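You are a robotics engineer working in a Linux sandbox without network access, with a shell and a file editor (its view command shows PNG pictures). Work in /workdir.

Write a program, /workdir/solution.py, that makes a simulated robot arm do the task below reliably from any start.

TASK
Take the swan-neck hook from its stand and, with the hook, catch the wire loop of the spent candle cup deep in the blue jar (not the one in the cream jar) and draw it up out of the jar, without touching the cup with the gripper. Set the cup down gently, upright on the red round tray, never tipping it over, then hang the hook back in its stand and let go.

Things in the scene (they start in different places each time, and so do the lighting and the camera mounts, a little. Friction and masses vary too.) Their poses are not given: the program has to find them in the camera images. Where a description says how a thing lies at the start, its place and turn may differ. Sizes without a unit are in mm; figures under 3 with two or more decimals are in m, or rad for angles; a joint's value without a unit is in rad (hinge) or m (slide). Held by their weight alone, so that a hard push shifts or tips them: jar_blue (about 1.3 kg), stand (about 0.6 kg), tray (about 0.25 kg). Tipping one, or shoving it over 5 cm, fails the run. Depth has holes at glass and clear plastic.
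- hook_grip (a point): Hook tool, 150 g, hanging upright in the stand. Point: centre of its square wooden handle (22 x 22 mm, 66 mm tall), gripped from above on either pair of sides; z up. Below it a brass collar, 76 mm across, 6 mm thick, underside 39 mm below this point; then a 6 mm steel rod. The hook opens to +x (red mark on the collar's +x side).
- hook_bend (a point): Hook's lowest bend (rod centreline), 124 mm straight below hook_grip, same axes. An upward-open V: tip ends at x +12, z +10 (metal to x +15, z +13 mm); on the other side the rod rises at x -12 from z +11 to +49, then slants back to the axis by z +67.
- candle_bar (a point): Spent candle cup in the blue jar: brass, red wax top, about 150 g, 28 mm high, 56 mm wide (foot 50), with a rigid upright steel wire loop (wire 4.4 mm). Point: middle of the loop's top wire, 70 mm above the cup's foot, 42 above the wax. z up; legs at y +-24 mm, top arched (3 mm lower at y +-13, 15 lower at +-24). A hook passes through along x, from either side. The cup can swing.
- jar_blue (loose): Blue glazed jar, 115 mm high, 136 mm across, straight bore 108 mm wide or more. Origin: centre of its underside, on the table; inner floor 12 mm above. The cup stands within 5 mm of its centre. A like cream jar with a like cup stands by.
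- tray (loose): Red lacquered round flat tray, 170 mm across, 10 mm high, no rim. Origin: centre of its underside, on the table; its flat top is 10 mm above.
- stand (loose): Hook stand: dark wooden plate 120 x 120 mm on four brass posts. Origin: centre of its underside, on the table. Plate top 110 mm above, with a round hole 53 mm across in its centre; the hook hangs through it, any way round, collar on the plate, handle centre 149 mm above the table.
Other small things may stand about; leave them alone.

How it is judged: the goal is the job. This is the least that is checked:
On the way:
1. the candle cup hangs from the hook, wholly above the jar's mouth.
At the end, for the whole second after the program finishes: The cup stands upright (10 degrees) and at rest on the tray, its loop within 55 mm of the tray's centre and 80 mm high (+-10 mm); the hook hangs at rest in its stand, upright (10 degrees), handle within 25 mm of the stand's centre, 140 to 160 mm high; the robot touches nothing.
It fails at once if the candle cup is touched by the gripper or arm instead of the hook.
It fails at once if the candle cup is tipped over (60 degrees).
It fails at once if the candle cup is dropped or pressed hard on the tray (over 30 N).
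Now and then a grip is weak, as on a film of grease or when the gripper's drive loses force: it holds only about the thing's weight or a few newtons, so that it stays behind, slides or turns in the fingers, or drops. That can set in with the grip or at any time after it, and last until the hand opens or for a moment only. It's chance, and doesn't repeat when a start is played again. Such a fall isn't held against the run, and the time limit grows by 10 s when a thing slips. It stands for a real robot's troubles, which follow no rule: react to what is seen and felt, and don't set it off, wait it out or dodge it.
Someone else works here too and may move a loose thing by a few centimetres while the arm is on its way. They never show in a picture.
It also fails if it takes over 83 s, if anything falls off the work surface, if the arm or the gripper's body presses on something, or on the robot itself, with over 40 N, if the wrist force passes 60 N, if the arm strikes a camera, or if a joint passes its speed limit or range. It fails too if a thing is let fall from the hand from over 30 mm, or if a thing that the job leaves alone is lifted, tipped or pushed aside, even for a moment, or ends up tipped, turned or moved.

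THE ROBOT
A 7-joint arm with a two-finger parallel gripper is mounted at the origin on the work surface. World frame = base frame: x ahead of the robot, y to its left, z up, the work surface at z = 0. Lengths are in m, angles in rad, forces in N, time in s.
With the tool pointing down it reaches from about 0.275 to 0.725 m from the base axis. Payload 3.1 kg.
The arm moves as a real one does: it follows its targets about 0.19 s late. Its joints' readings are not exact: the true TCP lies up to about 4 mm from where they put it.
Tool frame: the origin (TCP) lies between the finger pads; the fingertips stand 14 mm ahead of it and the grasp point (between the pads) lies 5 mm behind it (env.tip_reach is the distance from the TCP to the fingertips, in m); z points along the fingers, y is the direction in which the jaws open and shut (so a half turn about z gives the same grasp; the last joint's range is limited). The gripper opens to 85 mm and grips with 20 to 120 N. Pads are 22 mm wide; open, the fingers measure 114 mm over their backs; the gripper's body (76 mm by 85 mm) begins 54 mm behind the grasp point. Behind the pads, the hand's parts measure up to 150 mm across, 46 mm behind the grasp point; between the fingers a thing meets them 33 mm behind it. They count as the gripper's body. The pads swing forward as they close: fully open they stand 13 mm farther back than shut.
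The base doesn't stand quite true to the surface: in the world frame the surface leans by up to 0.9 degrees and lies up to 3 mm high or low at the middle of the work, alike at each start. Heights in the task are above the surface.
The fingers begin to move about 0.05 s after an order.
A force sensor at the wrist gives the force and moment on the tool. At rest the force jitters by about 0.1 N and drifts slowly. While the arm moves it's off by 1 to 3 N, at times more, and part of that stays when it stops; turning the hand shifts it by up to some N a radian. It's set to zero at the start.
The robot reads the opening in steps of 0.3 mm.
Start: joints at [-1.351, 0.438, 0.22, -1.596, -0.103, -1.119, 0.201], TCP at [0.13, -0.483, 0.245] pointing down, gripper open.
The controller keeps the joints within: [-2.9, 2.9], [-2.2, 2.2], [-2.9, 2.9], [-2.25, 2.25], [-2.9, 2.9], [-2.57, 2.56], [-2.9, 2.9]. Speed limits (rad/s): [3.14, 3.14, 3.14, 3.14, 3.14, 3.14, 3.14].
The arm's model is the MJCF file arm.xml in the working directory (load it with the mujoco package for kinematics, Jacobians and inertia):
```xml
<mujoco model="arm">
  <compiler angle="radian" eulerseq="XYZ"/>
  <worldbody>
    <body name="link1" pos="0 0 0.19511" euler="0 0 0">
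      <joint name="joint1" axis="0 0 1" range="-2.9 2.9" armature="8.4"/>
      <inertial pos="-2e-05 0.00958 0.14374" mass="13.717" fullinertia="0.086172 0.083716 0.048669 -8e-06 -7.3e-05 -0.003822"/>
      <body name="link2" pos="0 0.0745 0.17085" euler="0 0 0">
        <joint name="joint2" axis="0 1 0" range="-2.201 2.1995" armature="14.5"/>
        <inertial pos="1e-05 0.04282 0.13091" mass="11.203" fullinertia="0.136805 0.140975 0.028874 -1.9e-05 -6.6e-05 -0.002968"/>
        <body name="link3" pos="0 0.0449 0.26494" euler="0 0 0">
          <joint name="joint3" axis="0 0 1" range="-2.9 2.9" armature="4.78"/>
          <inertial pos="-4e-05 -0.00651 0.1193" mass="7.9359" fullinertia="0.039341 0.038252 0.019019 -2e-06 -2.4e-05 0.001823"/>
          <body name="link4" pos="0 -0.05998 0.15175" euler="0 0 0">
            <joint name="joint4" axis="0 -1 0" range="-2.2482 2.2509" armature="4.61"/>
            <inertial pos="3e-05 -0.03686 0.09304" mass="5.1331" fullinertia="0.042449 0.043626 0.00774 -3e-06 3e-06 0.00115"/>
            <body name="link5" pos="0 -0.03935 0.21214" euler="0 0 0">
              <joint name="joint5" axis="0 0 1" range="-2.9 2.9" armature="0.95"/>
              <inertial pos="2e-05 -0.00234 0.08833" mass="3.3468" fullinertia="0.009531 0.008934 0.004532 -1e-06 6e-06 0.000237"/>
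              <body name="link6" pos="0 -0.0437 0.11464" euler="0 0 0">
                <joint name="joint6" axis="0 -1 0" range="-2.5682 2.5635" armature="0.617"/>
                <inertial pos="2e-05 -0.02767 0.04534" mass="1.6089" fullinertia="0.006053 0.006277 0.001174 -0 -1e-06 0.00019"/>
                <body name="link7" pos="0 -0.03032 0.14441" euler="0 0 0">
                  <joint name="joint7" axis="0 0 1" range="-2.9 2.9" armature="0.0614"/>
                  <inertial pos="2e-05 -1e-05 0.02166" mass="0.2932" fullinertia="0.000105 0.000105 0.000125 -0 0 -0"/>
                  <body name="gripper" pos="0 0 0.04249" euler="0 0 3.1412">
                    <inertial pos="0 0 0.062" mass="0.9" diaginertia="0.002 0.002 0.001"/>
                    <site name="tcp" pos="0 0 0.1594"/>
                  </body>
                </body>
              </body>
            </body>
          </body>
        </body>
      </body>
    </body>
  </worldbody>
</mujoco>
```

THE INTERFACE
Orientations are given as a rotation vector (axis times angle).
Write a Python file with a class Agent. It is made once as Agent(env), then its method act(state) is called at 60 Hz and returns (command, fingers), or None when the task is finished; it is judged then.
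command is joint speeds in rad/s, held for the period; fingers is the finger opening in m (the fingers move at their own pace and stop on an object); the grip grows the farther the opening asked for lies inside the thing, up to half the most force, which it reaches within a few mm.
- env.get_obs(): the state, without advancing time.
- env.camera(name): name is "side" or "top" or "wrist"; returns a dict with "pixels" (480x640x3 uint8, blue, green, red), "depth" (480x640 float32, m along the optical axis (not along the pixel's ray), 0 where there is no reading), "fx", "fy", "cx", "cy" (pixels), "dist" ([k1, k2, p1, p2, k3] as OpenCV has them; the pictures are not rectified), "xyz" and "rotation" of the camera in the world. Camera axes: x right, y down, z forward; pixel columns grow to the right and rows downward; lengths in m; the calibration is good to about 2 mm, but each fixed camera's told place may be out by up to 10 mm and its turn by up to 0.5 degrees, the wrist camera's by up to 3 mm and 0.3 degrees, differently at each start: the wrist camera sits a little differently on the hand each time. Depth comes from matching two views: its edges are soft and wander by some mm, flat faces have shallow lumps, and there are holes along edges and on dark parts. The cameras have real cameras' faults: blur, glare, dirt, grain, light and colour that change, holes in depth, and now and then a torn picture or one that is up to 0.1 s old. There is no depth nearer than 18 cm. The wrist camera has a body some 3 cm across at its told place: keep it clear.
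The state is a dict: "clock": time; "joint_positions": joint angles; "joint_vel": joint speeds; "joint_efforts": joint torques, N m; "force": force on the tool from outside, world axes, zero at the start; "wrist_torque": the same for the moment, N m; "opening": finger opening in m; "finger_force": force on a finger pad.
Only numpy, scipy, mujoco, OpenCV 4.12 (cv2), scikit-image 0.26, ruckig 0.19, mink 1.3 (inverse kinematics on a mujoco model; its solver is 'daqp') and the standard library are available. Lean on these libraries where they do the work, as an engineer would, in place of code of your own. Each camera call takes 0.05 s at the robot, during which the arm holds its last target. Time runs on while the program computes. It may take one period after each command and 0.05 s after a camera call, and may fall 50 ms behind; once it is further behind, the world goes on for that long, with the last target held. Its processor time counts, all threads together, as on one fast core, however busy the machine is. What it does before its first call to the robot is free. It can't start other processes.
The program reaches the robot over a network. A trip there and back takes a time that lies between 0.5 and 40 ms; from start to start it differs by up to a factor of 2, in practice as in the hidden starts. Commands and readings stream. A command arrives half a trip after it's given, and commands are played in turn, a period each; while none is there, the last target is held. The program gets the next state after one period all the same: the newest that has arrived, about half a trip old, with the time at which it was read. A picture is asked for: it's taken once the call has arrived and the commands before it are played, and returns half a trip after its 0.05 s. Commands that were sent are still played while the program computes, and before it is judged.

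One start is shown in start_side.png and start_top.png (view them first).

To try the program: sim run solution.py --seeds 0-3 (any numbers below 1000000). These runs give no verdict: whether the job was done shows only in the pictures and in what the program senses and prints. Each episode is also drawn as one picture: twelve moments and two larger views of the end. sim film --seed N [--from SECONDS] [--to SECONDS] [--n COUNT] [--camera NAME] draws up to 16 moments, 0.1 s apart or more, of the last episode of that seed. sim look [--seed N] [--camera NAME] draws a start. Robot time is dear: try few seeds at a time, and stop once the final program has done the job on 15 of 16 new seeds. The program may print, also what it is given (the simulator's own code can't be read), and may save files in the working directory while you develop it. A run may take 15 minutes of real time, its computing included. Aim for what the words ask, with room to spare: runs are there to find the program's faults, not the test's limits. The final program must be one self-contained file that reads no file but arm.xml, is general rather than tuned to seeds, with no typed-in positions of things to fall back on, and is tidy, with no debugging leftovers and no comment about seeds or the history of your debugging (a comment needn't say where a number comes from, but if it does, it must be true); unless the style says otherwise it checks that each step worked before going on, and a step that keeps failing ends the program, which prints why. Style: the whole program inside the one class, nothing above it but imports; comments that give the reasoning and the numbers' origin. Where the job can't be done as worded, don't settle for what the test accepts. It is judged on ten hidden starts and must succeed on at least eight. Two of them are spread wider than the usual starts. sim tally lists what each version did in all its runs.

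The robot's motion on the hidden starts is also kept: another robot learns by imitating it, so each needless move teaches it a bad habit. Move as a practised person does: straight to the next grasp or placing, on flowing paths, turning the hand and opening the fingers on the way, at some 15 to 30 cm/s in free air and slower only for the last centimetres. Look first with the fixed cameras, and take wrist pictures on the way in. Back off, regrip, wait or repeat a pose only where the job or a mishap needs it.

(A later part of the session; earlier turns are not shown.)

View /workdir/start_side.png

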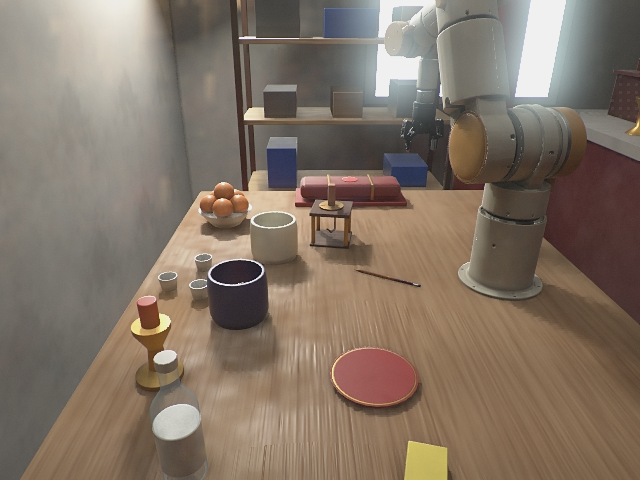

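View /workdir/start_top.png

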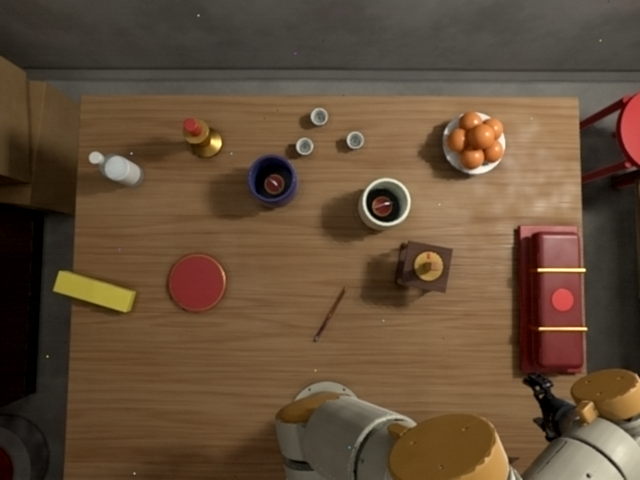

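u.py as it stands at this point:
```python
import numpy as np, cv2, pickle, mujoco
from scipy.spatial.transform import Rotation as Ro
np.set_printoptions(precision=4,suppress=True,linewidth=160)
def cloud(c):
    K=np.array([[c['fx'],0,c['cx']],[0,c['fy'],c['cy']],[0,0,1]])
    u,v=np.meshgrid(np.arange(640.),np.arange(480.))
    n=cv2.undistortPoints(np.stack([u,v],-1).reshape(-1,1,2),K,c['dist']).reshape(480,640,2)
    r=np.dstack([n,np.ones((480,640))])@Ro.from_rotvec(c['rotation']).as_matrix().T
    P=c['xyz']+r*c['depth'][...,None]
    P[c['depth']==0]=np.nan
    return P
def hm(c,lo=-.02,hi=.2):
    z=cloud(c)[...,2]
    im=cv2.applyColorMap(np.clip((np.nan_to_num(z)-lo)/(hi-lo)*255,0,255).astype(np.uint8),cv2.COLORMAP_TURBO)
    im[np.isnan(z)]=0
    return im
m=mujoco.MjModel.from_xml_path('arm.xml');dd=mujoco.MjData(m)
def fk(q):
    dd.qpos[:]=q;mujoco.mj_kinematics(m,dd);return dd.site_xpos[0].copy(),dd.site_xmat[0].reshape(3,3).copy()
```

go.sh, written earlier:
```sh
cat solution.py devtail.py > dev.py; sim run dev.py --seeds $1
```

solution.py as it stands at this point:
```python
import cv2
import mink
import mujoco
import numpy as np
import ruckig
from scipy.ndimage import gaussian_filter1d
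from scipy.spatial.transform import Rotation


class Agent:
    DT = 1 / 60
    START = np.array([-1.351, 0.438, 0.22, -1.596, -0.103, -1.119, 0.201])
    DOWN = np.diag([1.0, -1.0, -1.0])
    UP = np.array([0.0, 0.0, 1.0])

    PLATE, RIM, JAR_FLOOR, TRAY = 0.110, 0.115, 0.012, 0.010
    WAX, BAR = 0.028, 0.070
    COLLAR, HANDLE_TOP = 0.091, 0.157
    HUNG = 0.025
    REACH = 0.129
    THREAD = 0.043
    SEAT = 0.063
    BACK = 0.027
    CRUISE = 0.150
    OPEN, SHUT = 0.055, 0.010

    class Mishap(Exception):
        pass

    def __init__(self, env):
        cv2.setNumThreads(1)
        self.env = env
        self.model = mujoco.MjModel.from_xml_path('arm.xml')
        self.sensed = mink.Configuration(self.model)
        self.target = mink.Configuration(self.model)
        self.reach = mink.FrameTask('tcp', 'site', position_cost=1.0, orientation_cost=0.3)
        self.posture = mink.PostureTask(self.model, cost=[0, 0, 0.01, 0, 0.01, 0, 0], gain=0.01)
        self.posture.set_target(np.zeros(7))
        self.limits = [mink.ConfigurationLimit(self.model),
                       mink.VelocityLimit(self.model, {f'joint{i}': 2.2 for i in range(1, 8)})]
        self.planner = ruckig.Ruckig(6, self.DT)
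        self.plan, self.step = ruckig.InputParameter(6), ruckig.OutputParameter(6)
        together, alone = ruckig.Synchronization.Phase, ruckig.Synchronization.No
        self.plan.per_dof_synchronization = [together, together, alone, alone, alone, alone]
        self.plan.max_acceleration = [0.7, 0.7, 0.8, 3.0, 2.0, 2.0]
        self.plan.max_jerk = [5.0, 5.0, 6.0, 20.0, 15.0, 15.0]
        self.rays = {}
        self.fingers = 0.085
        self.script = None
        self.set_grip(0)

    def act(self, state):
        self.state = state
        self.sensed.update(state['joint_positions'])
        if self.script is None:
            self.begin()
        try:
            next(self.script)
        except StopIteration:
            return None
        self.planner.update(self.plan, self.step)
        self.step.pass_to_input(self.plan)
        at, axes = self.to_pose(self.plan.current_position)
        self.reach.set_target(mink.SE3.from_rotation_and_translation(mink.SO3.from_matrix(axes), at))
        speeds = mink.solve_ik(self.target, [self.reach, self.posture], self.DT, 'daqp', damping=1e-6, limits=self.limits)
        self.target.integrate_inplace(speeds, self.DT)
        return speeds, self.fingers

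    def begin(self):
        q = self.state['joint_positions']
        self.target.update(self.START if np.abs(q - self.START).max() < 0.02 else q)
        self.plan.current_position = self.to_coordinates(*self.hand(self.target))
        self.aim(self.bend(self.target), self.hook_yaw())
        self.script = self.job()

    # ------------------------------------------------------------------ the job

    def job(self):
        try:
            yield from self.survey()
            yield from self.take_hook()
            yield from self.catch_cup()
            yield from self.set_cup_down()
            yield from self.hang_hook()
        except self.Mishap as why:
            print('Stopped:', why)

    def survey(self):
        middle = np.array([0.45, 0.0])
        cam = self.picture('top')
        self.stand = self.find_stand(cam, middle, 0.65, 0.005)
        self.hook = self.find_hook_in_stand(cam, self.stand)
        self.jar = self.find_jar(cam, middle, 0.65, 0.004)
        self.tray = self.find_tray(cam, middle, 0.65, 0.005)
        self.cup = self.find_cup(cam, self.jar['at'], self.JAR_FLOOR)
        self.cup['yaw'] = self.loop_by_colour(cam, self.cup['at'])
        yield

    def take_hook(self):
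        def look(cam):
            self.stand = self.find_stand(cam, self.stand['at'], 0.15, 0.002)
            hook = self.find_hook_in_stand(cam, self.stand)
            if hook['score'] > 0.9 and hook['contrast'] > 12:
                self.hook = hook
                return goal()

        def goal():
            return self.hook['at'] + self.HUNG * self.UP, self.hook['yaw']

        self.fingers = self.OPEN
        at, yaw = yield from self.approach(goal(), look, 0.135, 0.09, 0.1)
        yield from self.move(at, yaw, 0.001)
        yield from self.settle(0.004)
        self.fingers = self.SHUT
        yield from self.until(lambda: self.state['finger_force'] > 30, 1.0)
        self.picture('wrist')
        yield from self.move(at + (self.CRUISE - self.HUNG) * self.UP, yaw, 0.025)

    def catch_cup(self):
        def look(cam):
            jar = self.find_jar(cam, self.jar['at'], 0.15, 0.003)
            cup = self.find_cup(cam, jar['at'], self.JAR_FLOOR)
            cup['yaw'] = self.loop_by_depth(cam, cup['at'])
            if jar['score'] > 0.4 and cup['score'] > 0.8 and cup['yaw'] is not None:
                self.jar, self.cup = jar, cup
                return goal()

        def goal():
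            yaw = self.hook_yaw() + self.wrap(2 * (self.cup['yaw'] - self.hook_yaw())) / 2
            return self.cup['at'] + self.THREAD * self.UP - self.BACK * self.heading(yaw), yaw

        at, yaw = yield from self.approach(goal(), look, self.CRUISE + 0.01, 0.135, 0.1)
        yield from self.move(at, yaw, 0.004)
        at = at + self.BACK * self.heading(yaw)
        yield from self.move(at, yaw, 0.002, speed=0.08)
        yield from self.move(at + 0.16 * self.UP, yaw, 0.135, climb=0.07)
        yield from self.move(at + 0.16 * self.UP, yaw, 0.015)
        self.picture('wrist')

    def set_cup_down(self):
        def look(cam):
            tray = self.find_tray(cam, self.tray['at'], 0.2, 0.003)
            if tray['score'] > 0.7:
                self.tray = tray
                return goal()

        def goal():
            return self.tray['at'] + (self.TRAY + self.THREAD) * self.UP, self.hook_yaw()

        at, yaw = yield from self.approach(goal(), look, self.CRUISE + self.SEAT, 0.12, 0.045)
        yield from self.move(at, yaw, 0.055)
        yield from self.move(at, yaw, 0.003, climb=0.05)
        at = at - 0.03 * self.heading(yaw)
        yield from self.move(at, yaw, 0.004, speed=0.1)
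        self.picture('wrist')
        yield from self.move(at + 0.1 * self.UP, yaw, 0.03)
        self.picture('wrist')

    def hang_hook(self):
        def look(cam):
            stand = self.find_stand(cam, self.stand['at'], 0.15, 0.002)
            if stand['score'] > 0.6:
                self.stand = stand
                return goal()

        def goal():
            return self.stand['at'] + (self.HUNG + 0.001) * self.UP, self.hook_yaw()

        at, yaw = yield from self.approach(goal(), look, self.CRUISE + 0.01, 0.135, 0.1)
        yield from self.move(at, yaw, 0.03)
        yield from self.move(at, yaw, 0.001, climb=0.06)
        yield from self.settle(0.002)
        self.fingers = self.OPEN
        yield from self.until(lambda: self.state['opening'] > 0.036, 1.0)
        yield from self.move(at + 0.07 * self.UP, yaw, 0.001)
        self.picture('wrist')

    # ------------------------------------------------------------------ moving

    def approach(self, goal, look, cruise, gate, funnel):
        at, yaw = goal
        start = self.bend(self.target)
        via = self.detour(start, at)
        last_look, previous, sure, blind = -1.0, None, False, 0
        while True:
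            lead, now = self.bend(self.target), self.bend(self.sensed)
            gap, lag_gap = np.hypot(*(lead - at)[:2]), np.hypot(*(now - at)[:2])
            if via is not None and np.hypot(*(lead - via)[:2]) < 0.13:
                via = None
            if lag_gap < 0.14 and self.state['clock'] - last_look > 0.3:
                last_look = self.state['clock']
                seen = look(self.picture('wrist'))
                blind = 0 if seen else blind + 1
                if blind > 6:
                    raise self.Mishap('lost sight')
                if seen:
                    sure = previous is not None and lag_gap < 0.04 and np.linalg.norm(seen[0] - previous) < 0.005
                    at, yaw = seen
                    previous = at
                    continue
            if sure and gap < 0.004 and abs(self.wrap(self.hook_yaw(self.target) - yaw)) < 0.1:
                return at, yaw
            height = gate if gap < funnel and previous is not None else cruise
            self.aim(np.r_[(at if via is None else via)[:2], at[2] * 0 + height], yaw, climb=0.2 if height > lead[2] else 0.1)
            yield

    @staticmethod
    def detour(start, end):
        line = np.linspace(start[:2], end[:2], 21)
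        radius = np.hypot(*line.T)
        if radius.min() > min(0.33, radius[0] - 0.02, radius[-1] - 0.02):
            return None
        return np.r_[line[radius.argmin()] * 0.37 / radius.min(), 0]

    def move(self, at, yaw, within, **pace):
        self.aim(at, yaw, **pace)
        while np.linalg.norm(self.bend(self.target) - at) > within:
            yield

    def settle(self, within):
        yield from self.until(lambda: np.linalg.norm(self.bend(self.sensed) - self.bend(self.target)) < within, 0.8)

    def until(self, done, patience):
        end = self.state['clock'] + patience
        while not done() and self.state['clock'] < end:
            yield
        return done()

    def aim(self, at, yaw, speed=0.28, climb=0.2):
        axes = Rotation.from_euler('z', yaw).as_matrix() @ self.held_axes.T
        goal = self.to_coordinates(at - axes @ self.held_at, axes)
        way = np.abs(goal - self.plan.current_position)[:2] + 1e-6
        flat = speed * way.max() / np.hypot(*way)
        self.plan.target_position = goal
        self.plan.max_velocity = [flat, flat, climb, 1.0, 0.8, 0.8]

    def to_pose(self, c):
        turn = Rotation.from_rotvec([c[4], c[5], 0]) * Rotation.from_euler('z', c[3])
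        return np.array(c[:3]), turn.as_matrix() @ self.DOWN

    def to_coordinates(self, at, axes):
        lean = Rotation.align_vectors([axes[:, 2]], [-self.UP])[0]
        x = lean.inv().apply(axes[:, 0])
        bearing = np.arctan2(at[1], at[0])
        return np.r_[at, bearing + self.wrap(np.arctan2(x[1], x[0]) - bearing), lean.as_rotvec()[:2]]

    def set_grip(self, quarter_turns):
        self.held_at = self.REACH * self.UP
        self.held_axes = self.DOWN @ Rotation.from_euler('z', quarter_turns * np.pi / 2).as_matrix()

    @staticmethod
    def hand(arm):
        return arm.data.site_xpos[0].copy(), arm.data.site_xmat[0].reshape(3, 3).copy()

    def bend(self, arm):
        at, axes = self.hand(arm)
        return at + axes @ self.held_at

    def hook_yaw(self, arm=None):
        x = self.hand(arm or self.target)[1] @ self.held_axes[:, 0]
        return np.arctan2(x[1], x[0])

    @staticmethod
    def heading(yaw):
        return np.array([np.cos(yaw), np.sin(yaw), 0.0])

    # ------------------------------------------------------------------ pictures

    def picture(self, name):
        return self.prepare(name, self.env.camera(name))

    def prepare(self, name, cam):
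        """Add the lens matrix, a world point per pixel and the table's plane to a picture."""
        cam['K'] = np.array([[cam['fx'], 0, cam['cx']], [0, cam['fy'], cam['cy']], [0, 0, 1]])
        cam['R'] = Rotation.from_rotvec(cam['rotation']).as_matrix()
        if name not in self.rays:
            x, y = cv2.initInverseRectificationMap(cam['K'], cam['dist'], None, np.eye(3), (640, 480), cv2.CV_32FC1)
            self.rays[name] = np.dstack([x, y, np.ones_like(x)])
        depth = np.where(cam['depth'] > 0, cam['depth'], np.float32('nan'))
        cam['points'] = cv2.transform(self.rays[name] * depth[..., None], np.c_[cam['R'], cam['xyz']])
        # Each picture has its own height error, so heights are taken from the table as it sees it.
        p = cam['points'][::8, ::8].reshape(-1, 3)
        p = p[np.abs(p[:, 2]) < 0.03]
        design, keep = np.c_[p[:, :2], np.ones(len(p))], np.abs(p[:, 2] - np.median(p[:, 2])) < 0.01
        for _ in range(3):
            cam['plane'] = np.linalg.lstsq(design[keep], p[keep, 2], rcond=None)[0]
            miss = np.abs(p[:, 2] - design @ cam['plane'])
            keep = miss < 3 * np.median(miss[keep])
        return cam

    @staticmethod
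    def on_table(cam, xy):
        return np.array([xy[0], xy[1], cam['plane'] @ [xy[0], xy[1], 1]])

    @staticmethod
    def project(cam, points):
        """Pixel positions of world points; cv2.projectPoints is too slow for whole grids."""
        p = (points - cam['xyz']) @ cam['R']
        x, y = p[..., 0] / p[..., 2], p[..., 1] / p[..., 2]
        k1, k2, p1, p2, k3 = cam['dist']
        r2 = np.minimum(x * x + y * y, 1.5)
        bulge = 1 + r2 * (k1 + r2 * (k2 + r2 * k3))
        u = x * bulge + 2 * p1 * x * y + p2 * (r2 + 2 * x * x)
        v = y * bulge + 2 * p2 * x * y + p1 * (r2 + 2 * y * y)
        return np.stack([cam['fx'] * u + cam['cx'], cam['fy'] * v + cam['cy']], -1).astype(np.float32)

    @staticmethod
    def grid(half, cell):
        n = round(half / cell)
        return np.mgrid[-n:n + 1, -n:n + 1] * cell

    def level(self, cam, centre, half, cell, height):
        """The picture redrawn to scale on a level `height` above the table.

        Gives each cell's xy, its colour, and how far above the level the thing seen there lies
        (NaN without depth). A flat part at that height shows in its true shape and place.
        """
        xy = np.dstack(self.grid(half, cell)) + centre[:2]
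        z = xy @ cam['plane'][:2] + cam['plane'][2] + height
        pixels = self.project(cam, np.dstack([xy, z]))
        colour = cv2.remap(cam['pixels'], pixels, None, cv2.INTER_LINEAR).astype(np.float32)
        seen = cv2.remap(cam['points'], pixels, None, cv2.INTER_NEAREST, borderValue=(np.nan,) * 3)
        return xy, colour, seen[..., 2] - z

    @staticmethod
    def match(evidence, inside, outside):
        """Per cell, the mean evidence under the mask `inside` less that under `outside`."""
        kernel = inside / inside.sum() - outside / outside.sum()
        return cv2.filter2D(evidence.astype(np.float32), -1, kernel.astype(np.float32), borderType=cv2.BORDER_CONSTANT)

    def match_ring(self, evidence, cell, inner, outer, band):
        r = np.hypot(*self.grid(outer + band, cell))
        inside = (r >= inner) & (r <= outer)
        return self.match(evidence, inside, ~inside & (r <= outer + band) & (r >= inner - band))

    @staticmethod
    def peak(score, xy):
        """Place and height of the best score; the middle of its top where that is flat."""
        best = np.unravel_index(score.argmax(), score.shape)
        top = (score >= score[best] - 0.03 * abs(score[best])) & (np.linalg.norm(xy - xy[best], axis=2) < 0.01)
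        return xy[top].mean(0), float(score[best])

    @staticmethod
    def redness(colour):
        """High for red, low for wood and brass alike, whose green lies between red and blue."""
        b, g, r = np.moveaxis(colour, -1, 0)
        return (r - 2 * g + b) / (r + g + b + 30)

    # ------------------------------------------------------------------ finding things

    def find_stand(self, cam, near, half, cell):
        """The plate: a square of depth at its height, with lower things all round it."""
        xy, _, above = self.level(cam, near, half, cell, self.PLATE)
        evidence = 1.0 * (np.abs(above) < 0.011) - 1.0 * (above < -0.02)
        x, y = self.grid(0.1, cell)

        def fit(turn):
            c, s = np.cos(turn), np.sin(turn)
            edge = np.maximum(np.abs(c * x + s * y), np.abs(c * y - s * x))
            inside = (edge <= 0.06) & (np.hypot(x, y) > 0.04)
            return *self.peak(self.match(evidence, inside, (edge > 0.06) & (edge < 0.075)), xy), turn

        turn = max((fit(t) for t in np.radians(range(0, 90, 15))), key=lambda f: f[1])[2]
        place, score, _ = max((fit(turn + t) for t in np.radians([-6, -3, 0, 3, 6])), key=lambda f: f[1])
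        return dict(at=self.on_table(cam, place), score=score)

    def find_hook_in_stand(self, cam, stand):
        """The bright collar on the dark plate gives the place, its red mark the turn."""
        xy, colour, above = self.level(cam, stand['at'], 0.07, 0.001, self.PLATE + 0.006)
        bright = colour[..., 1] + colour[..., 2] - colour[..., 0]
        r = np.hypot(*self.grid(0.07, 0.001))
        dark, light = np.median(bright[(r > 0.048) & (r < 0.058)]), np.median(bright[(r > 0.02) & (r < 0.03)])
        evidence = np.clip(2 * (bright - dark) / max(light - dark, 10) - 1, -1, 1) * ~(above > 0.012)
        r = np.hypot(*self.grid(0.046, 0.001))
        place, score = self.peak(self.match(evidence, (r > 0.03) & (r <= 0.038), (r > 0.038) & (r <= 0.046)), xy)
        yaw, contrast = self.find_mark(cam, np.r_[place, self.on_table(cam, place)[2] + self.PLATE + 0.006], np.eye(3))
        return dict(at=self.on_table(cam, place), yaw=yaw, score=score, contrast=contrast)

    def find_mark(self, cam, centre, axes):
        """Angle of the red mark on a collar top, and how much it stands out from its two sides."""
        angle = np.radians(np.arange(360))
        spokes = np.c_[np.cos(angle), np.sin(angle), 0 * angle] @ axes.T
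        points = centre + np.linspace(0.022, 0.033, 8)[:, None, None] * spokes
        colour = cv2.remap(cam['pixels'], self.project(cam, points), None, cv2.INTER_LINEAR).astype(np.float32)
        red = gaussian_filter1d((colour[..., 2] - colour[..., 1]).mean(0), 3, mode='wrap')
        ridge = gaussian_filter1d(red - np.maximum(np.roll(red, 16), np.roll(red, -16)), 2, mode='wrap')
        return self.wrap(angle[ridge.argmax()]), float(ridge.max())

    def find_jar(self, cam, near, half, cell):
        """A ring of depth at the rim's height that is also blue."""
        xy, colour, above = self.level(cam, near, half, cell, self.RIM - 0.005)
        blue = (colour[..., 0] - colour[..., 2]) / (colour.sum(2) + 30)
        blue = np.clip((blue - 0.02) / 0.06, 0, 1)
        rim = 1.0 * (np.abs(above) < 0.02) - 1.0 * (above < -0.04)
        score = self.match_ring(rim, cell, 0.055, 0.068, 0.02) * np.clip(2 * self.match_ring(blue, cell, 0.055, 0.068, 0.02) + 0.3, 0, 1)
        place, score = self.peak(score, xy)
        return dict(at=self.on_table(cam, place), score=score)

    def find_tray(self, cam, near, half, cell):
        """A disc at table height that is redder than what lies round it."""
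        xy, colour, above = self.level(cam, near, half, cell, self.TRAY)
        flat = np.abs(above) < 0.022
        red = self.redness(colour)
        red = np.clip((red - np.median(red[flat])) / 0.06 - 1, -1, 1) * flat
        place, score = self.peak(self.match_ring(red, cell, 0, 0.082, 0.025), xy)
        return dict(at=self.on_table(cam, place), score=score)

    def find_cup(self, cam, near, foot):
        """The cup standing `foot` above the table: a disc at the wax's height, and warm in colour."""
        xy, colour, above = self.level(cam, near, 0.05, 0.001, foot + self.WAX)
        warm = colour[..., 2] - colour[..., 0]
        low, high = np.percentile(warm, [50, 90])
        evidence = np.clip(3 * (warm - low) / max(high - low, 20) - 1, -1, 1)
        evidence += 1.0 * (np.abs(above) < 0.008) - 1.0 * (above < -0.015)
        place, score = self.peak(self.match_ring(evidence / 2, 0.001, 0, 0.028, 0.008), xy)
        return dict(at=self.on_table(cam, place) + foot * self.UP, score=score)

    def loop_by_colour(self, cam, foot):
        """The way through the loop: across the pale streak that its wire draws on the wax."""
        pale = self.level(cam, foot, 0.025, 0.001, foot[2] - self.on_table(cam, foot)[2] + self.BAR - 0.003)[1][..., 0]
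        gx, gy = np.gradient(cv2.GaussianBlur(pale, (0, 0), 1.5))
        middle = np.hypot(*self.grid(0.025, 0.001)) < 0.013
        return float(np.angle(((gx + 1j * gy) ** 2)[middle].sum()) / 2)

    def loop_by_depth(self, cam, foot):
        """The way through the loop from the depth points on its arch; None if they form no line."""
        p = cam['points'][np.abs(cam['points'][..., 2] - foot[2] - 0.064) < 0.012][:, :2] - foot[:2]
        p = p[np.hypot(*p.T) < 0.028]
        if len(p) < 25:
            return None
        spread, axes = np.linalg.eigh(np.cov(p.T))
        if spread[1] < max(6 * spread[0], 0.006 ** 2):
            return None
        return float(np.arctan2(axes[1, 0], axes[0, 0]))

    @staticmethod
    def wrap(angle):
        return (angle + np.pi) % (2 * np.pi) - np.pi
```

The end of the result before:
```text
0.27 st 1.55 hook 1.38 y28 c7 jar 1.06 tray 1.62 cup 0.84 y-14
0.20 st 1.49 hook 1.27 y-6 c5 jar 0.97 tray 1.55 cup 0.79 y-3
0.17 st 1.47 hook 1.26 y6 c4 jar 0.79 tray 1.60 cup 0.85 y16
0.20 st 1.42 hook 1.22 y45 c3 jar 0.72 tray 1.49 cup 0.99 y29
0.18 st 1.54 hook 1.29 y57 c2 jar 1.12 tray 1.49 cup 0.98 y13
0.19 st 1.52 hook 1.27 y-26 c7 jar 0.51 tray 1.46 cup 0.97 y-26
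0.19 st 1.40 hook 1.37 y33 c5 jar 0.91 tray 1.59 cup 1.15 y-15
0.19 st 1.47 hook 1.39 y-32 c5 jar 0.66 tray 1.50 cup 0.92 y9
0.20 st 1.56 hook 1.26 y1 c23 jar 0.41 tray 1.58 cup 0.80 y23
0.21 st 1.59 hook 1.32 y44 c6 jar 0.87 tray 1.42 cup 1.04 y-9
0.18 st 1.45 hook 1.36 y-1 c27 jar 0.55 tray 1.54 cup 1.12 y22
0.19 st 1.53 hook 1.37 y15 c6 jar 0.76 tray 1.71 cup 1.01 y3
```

```bash
cd /workdir; sh go.sh 0-1; cat runs/*.txt
```

```text
seed 0: ran (22.73 s, 0.17 s of it while the program computed)
  peaks (forces smoothed over 0.04 s; joint_speed as a share of its limit): {'wrist_N': 7.18, 'joint_speed': 0.57}
  printed:
    ID 1410235
seed 1: ran (23.86 s, 0.11 s of it while the program computed)
  peaks (forces smoothed over 0.04 s; joint_speed as a share of its limit): {'wrist_N': 7.62, 'joint_speed': 0.59}
  printed:
    ID 1410236
seed 0 drawn, picture: /workdir/pics/film_17_0.png
seed 1 drawn, picture: /workdir/pics/film_17_1.png
2 run
0.00 PHASE survey
0.00 PIC 0 top [0.1296, -0.4772, 0.1108]
0.00    find_stand {at=[0.43, 0.3475, 0.0065] score=1.549}
0.00    find_hook_in_stand {at=[0.4283, 0.3485, 0.0066] yaw=0.489 score=1.376 contrast=6.634}
0.00    find_jar {at=[0.69, 0.0, 0.0026] score=1.065}
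0.00    find_tray {at=[0.3675, -0.4325, -0.001] score=1.617}
0.00    find_cup {at=[0.6943, -0.0039, 0.0146] score=0.839}
0.00    loop_by_colour -0.240
0.19 PHASE take_hook
3.61 PIC 1 wrist [0.3868, 0.2148, 0.1382]
3.61    find_stand {at=[0.419, 0.3465, 0.0076] score=1.384}
3.61    find_hook_in_stand {at=[0.419, 0.347, 0.0076] yaw=0.506 score=1.669 contrast=83.237}
3.91 PIC 2 wrist [0.4004, 0.2792, 0.137]
3.91    find_stand {at=[0.418, 0.3475, 0.0072] score=1.677}
3.91    find_hook_in_stand {at=[0.4195, 0.3475, 0.0072] yaw=0.506 score=1.749 contrast=76.845}
4.21 PIC 3 wrist [0.4072, 0.3186, 0.12]
4.21    find_stand {at=[0.4188, 0.3471, 0.0069] score=1.669}
4.21    find_hook_in_stand {at=[0.4193, 0.3476, 0.0069] yaw=0.489 score=1.614 contrast=86.966}
5.54 PIC 4 wrist [0.42, 0.3479, 0.033]
6.30 PHASE catch_cup
7.77 PIC 5 wrist [0.5852, 0.1126, 0.1621]
7.77    find_jar {at=[0.6915, 0.003, 0.004] score=0.793}
7.77    find_cup {at=[0.6895, 0.0015, 0.016] score=1.551}
7.77    loop_by_depth 2.894
8.07 PIC 6 wrist [0.6249, 0.0562, 0.1609]
8.07    find_jar {at=[0.6885, 0.003, 0.004] score=1.384}
8.07    find_cup {at=[0.6895, 0.0005, 0.016] score=1.574}
8.07    loop_by_depth 2.902
8.38 PIC 7 wrist [0.656, 0.0163, 0.1426]
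8.38    find_jar {at=[0.6855, 0.003, 0.0039] score=0.900}
8.38    find_cup {at=[0.689, 0.0, 0.0159] score=1.594}
8.38    loop_by_depth 2.898
10.72 PIC 8 wrist [0.6924, -0.0008, 0.1774]
10.72 PHASE set_cup_down
12.64 PIC 9 wrist [0.4509, -0.323, 0.2164]
12.64    find_tray {at=[0.3728, -0.4365, -0.0004] score=1.082}
12.94 PIC 10 wrist [0.4165, -0.3775, 0.2188]
12.94    find_tray {at=[0.3753, -0.4376, -0.0001] score=0.810}
13.26 PIC 11 wrist [0.3869, -0.4241, 0.2147]
13.26    find_tray {at=[0.3726, -0.4336, 0.0001] score=0.844}
13.57 PIC 12 wrist [0.3803, -0.4373, 0.1902]
13.57    find_tray {at=[0.374, -0.4339, 0.0001] score=0.778}
15.20 PIC 13 wrist [0.3636, -0.4269, 0.0492]
15.81 PIC 14 wrist [0.3433, -0.4273, 0.0886]
15.81 PHASE hang_hook
18.62 PIC 15 wrist [0.4037, 0.2125, 0.1641]
18.62    find_stand {at=[0.4233, 0.3514, 0.008] score=1.340}
18.93 PIC 16 wrist [0.4098, 0.2841, 0.1629]
18.93    find_stand {at=[0.4257, 0.3538, 0.0074] score=1.033}
19.23 PIC 17 wrist [0.417, 0.3372, 0.1454]
19.23    find_stand {at=[0.4243, 0.3528, 0.0069] score=0.942}
21.32 PIC 18 wrist [0.4249, 0.3515, 0.0821]
0.00 PHASE survey
0.00 PIC 0 top [0.1296, -0.4772, 0.1108]
0.00    find_stand {at=[0.365, 0.4575, 0.0001] score=1.539}
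0.00    find_hook_in_stand {at=[0.3605, 0.4595, 0.0002] yaw=0.995 score=1.293 contrast=1.666}
0.00    find_jar {at=[0.702, -0.076, -0.0089] score=1.120}
0.00    find_tray {at=[0.4075, -0.2825, -0.0116] score=1.494}
0.00    find_cup {at=[0.7018, -0.0739, 0.0032] score=0.981}
0.00    loop_by_colour 0.218
0.18 PHASE take_hook
4.22 PIC 1 wrist [0.3431, 0.3217, 0.1381]
4.22    find_stand {at=[0.365, 0.4418, 0.0032] score=1.131}
4.22    find_hook_in_stand {at=[0.3657, 0.4472, 0.0033] yaw=0.925 score=1.635 contrast=37.832}
4.53 PIC 2 wrist [0.3483, 0.3929, 0.1366]
4.53    find_stand {at=[0.368, 0.4448, 0.003] score=1.587}
4.53    find_hook_in_stand {at=[0.3662, 0.4468, 0.003] yaw=0.908 score=1.777 contrast=44.736}
4.83 PIC 3 wrist [0.3535, 0.4372, 0.1189]
4.83    find_stand {at=[0.369, 0.4438, 0.003] score=1.529}
4.83    find_hook_in_stand {at=[0.3665, 0.4463, 0.003] yaw=0.925 score=1.644 contrast=65.206}
6.00 PIC 4 wrist [0.3672, 0.4468, 0.0294]
6.76 PHASE catch_cup
8.89 PIC 5 wrist [0.5993, 0.0376, 0.1628]
8.89    find_jar {at=[0.711, -0.082, -0.0014] score=1.475}
8.89    find_cup {at=[0.7115, -0.086, 0.0105] score=1.427}
8.89    loop_by_depth -2.977
9.19 PIC 6 wrist [0.6318, -0.0185, 0.1626]
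9.19    find_jar {at=[0.711, -0.0835, -0.0016] score=1.549}
9.19    find_cup {at=[0.7104, -0.0858, 0.0104] score=1.537}
9.19    loop_by_depth -2.952
9.51 PIC 7 wrist [0.6655, -0.0695, 0.1482]
9.51    find_jar {at=[0.7095, -0.0835, -0.0017] score=1.035}
9.51    find_cup {at=[0.7096, -0.0856, 0.0103] score=1.553}
9.51    loop_by_depth -2.974
11.99 PIC 8 wrist [0.7046, -0.0844, 0.1735]
11.99 PHASE set_cup_down
13.27 PIC 9 wrist [0.5251, -0.2092, 0.2174]
13.27    find_tray {at=[0.4169, -0.3056, -0.0049] score=0.361}
13.57 PIC 10 wrist [0.4701, -0.2404, 0.214]
13.57    find_tray {at=[0.419, -0.3005, -0.0047] score=0.587}
13.88 PIC 11 wrist [0.4237, -0.2726, 0.2138]
13.88    find_tray {at=[0.42, -0.2954, -0.0048] score=1.003}
14.20 PIC 12 wrist [0.4108, -0.2839, 0.2136]
14.20    find_tray {at=[0.4185, -0.2948, -0.0049] score=1.089}
14.51 PIC 13 wrist [0.4124, -0.2866, 0.1937]
14.51    find_tray {at=[0.4205, -0.2948, -0.0047] score=0.980}
14.82 PIC 14 wrist [0.4146, -0.2902, 0.1688]
14.82    find_tray {at=[0.4196, -0.2948, -0.0044] score=1.039}
16.36 PIC 15 wrist [0.4101, -0.2993, 0.0492]
16.98 PIC 16 wrist [0.3905, -0.3029, 0.085]
16.98 PHASE hang_hook
19.67 PIC 17 wrist [0.3752, 0.3069, 0.1637]
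19.67    find_stand {at=[0.3692, 0.4481, 0.002] score=1.392}
19.97 PIC 18 wrist [0.3615, 0.3692, 0.1595]
19.97    find_stand {at=[0.3736, 0.4521, 0.0023] score=1.187}
20.27 PIC 19 wrist [0.3624, 0.4202, 0.1496]
20.27    find_stand {at=[0.3736, 0.4511, 0.0023] score=1.030}
22.50 PIC 20 wrist [0.3743, 0.452, 0.0806]
```

```bash
cd /workdir; cat > show.py <<'E'
from u import *
import sys
log,pics=pickle.load(open(f'runs/{sys.argv[1]}.pkl','rb'))
ids=[int(x) for x in sys.argv[2].split(',')]
dep=len(sys.argv)>3
ims=[]
for i in ids:
    im=pics[i]['pixels'].copy();cv2.putText(im,f"{i} {pics[i]['st']['clock']:.1f}",(5,20),0,.7,(0,255,0),2)
    ims.append(np.vstack([im,hm(pics[i],-.02,.33)]) if dep else im)
while len(ims)%3: ims.append(ims[0]*0)
cv2.imwrite('m.png',np.vstack([np.hstack(ims[i:i+3]) for i in range(0,len(ims),3)]))
E
python show.py 1410235 4,7,8,12,13,17 d
```

View /workdir/m.png

View /workdir/pics/film_17_0.png

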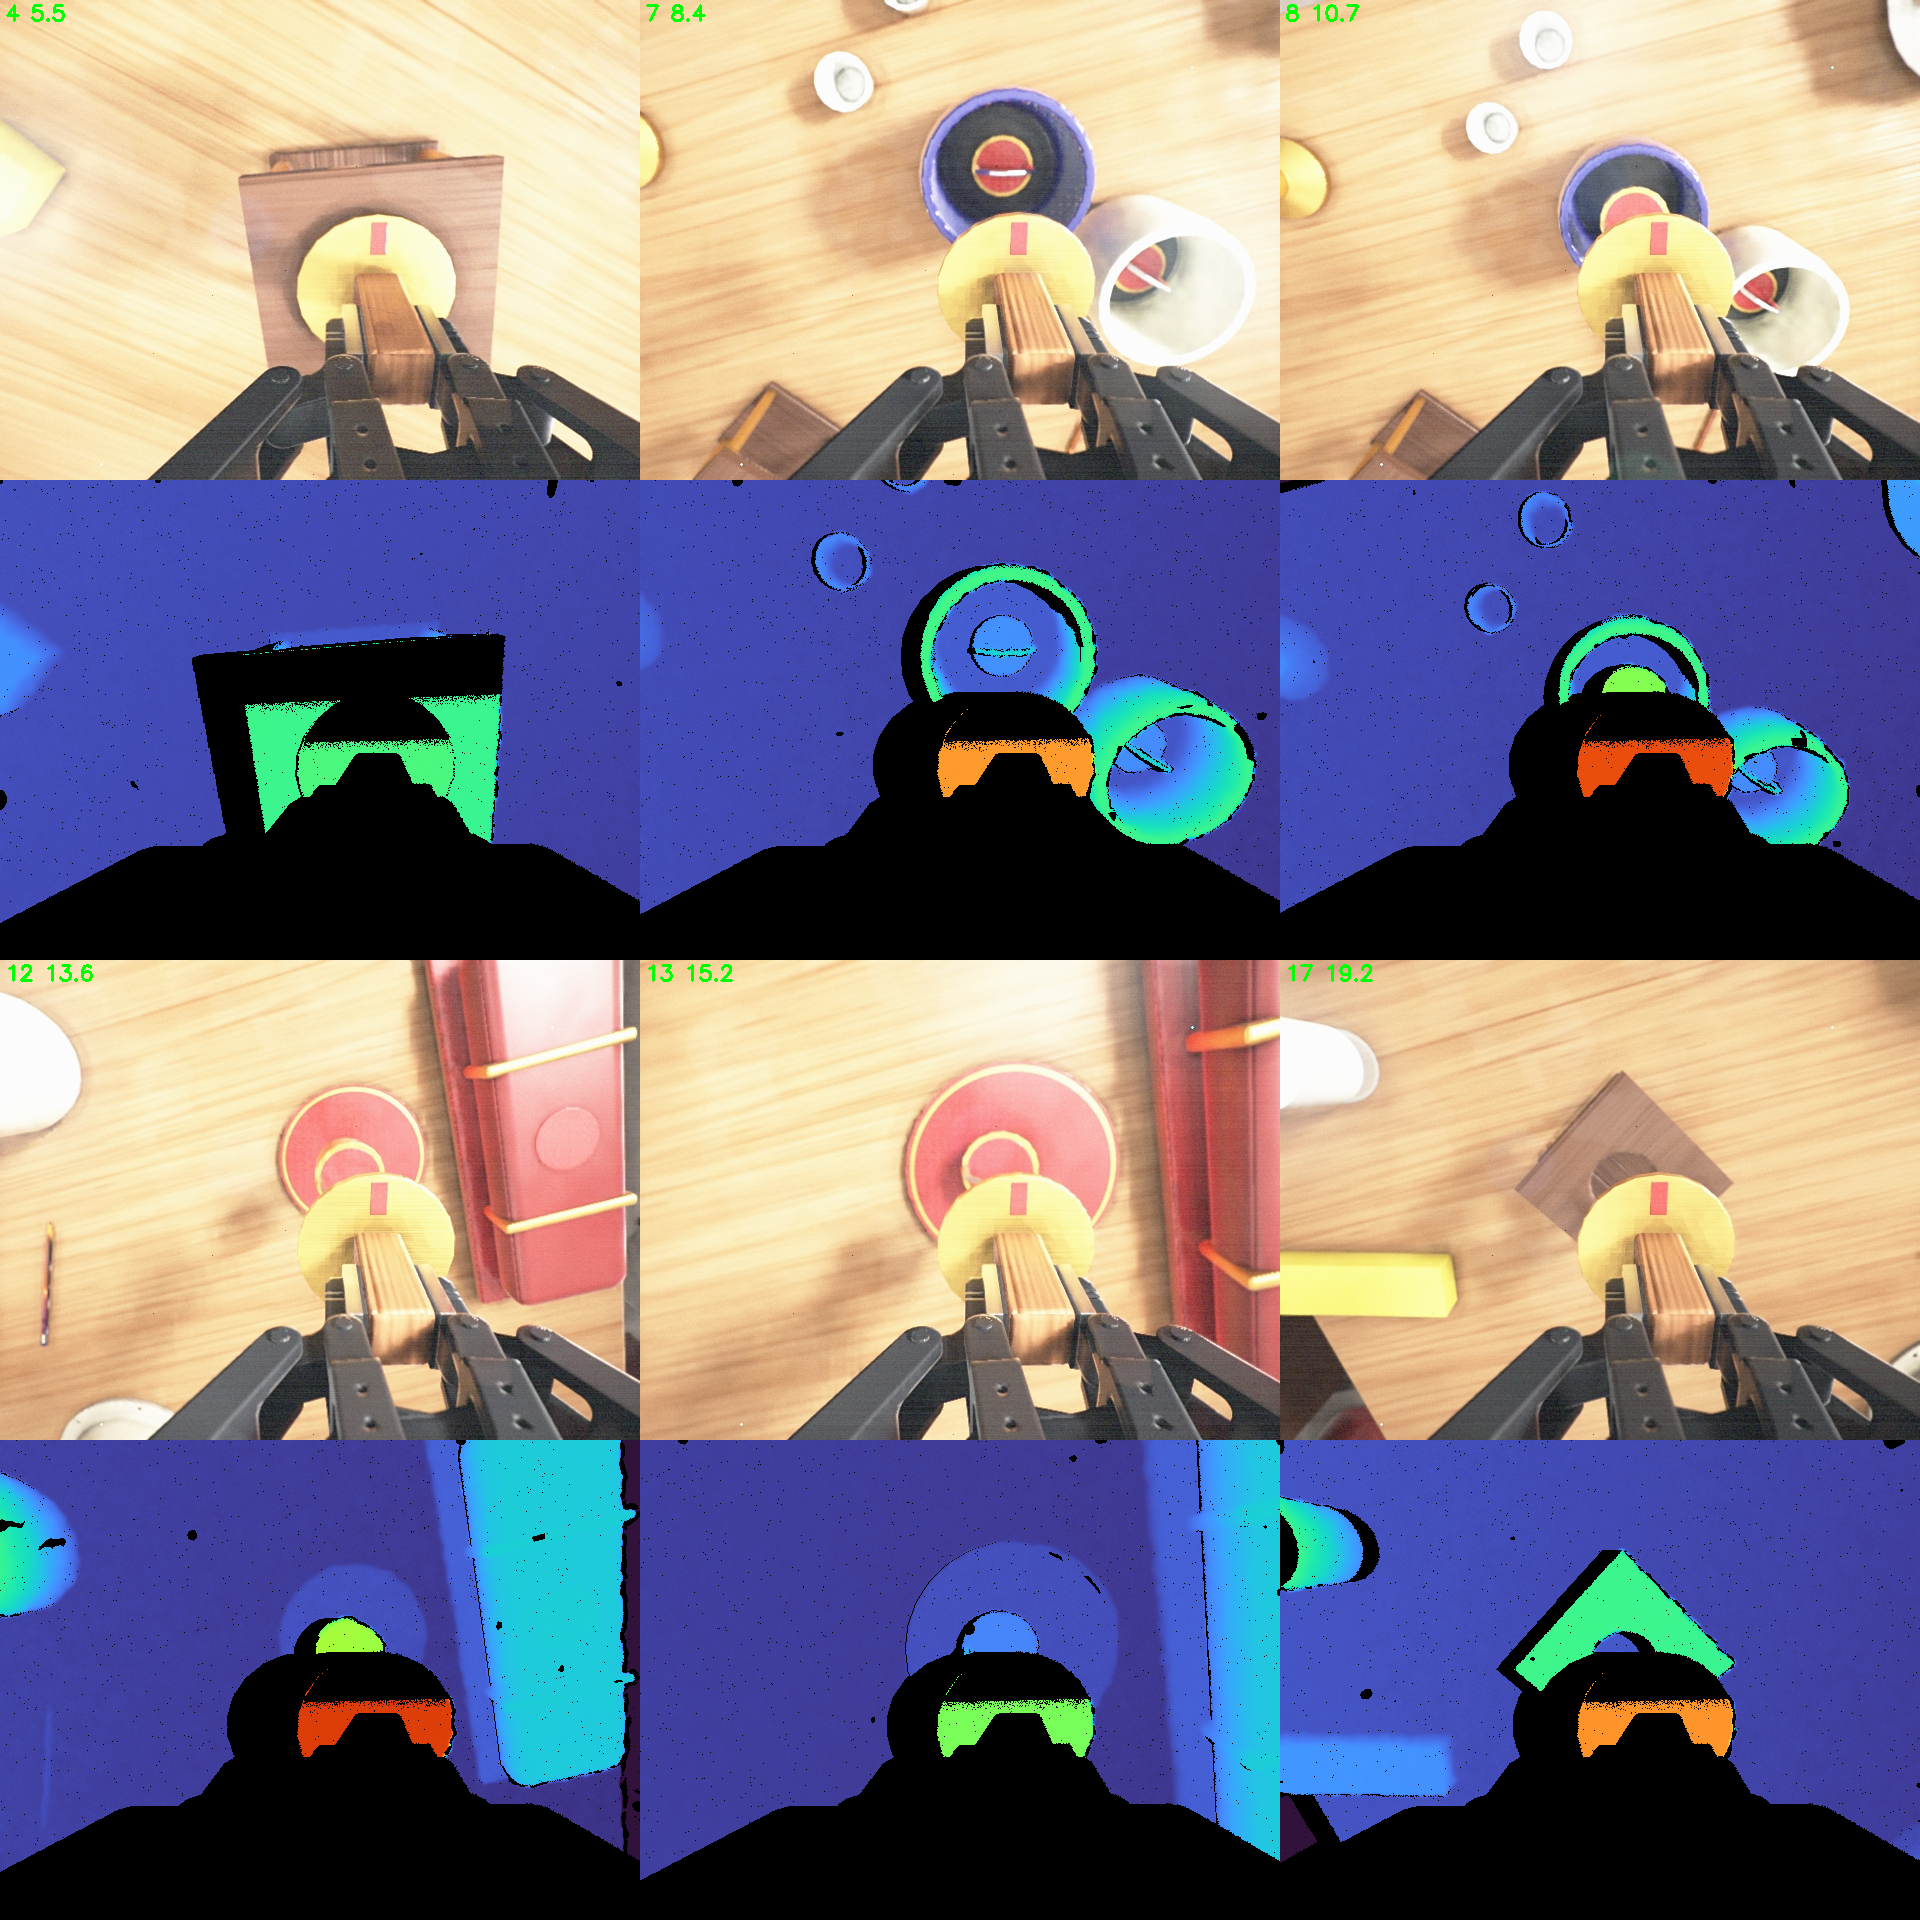

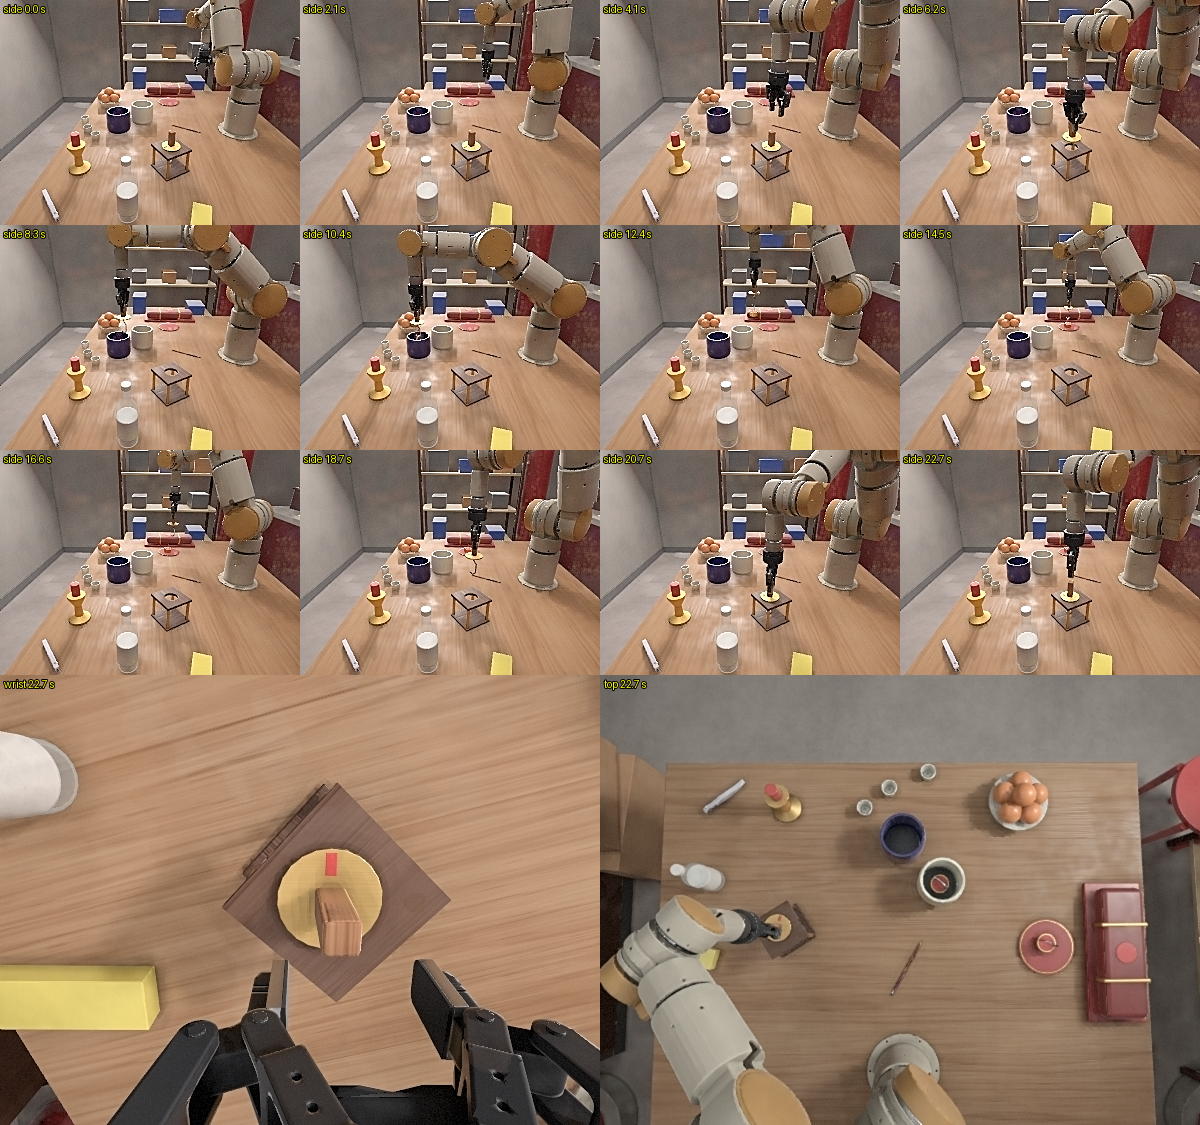

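```bash
cd /workdir; python - <<'E'
s=open('solution.py').read()
s=s.replace("def find_stand(self, cam, near, half, cell):","def find_stand(self, cam, near, half, cell, empty=False):")
s=s.replace("""            inside = (edge <= 0.06) & (np.hypot(x, y) > 0.04)
            return *self.peak(self.match(evidence, inside, (edge > 0.06) & (edge < 0.075)), xy), turn""","""            inside = (edge <= 0.061) & ~(empty & (np.hypot(x, y) < 0.026))
            return *self.peak(self.match(evidence, inside, ~inside & (edge < 0.08)), xy), turn""")
s=s.replace("x, y = self.grid(0.1, cell)","x, y = self.grid(0.11, cell)")
s=s.replace("""            stand = self.find_stand(cam, self.stand['at'], 0.15, 0.002)
            if""","""            stand = self.find_stand(cam, self.stand['at'], 0.15, 0.002, empty=True)
            if""")
s=s.replace("0.03 * abs(score[best])","0.01 * abs(score[best])")
open('solution.py','w').write(s)
E
cat > t7.py <<'E'
from u import *
from solution import Agent
import time
a=Agent(None)
for r,near in(('1410235',[.42,.35]),('1410236',[.37,.45])):
    log,pics=pickle.load(open(f'runs/{r}.pkl','rb'))
    for i,c in enumerate(pics):
        if c['phase'] in('take_hook','hang_hook'):
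            a.prepare('wrist',c);t=time.time();print(i,a.find_stand(c,np.array(near),.15,.002,c['phase']=='hang_hook'),time.time()-t)
E
python t7.py; sh go.sh 2-7
```

```text
1 {'at': array([0.418 , 0.347 , 0.0076]), 'score': 1.3795913457870483} 0.054868459701538086
2 {'at': array([0.418 , 0.348 , 0.0072]), 'score': 1.6568934917449951} 0.05004310607910156
3 {'at': array([0.418 , 0.348 , 0.0069]), 'score': 1.6188876628875732} 0.05617642402648926
4 {'at': array([0.42  , 0.348 , 0.0064]), 'score': 0.7750281691551208} 0.04875779151916504
15 {'at': array([0.4207, 0.3493, 0.008 ]), 'score': 1.4107681512832642} 0.044437408447265625
16 {'at': array([0.425 , 0.353 , 0.0074]), 'score': 1.0129574537277222} 0.04723310470581055
17 {'at': array([0.4233, 0.3527, 0.0069]), 'score': 0.9054846167564392} 0.05591750144958496
18 {'at': array([0.419 , 0.351 , 0.0065]), 'score': 1.1570879220962524} 0.04956984519958496
1 {'at': array([0.3647, 0.4433, 0.0032]), 'score': 1.1752554178237915} 0.053394317626953125
2 {'at': array([0.368, 0.445, 0.003]), 'score': 1.6191906929016113} 0.04755449295043945
3 {'at': array([0.368, 0.445, 0.003]), 'score': 1.491316795349121} 0.048523664474487305
4 {'at': array([0.37  , 0.446 , 0.0037]), 'score': 0.6360993981361389} 0.04934382438659668
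17 {'at': array([0.369, 0.447, 0.002]), 'score': 1.5259449481964111} 0.051225900650024414
18 {'at': array([0.372 , 0.4505, 0.0023]), 'score': 1.2556283473968506} 0.04719853401184082
19 {'at': array([0.371 , 0.45  , 0.0023]), 'score': 1.0391451120376587} 0.04693031311035156
20 {'at': array([0.368 , 0.448 , 0.0029]), 'score': 1.1780842542648315} 0.04830169677734375
seed 2: ran (20.86 s, 0.11 s of it while the program computed)
  peaks (forces smoothed over 0.04 s; joint_speed as a share of its limit): {'wrist_N': 7.29, 'joint_speed': 0.3}; upsets: ['tray was moved 19 mm at 12.5 s']
  printed:
    ID 1419153
seed 3: ran (18.98 s, 0.18 s of it while the program computed)
  peaks (forces smoothed over 0.04 s; joint_speed as a share of its limit): {'wrist_N': 9.89, 'joint_speed': 0.2}; upsets: ['tray was moved 25 mm at 10.4 s']
  printed:
    ID 1419154
seed 4: ran (20.15 s, 0.13 s of it while the program computed)
  peaks (forces smoothed over 0.04 s; joint_speed as a share of its limit): {'wrist_N': 9.16, 'joint_speed': 0.54}
  printed:
    ID 1419153
seed 5: ran (19.79 s, 0.13 s of it while the program computed)
  peaks (forces smoothed over 0.04 s; joint_speed as a share of its limit): {'wrist_N': 13.11, 'joint_speed': 0.49}
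  printed:
    ID 1419156
seed 6: ran (20.8 s, 0.1 s of it while the program computed)
  peaks (forces smoothed over 0.04 s; joint_speed as a share of its limit): {'wrist_N': 9.06, 'joint_speed': 0.65}
  printed:
    ID 1423079
seed 7: ran (21.5 s, 0.08 s of it while the program computed)
  peaks (forces smoothed over 0.04 s; joint_speed as a share of its limit): {'wrist_N': 8.41, 'joint_speed': 0.63}
  printed:
    ID 1423398
seed 2 drawn, picture: /workdir/pics/film_23_2.png
seed 3 drawn, picture: /workdir/pics/film_23_3.png
seed 4 drawn, picture: /workdir/pics/film_23_4.png
seed 5 drawn, picture: /workdir/pics/film_23_5.png
seed 6 drawn, picture: /workdir/pics/film_23_6.png
seed 7 drawn, picture: /workdir/pics/film_23_7.png
6 run
```

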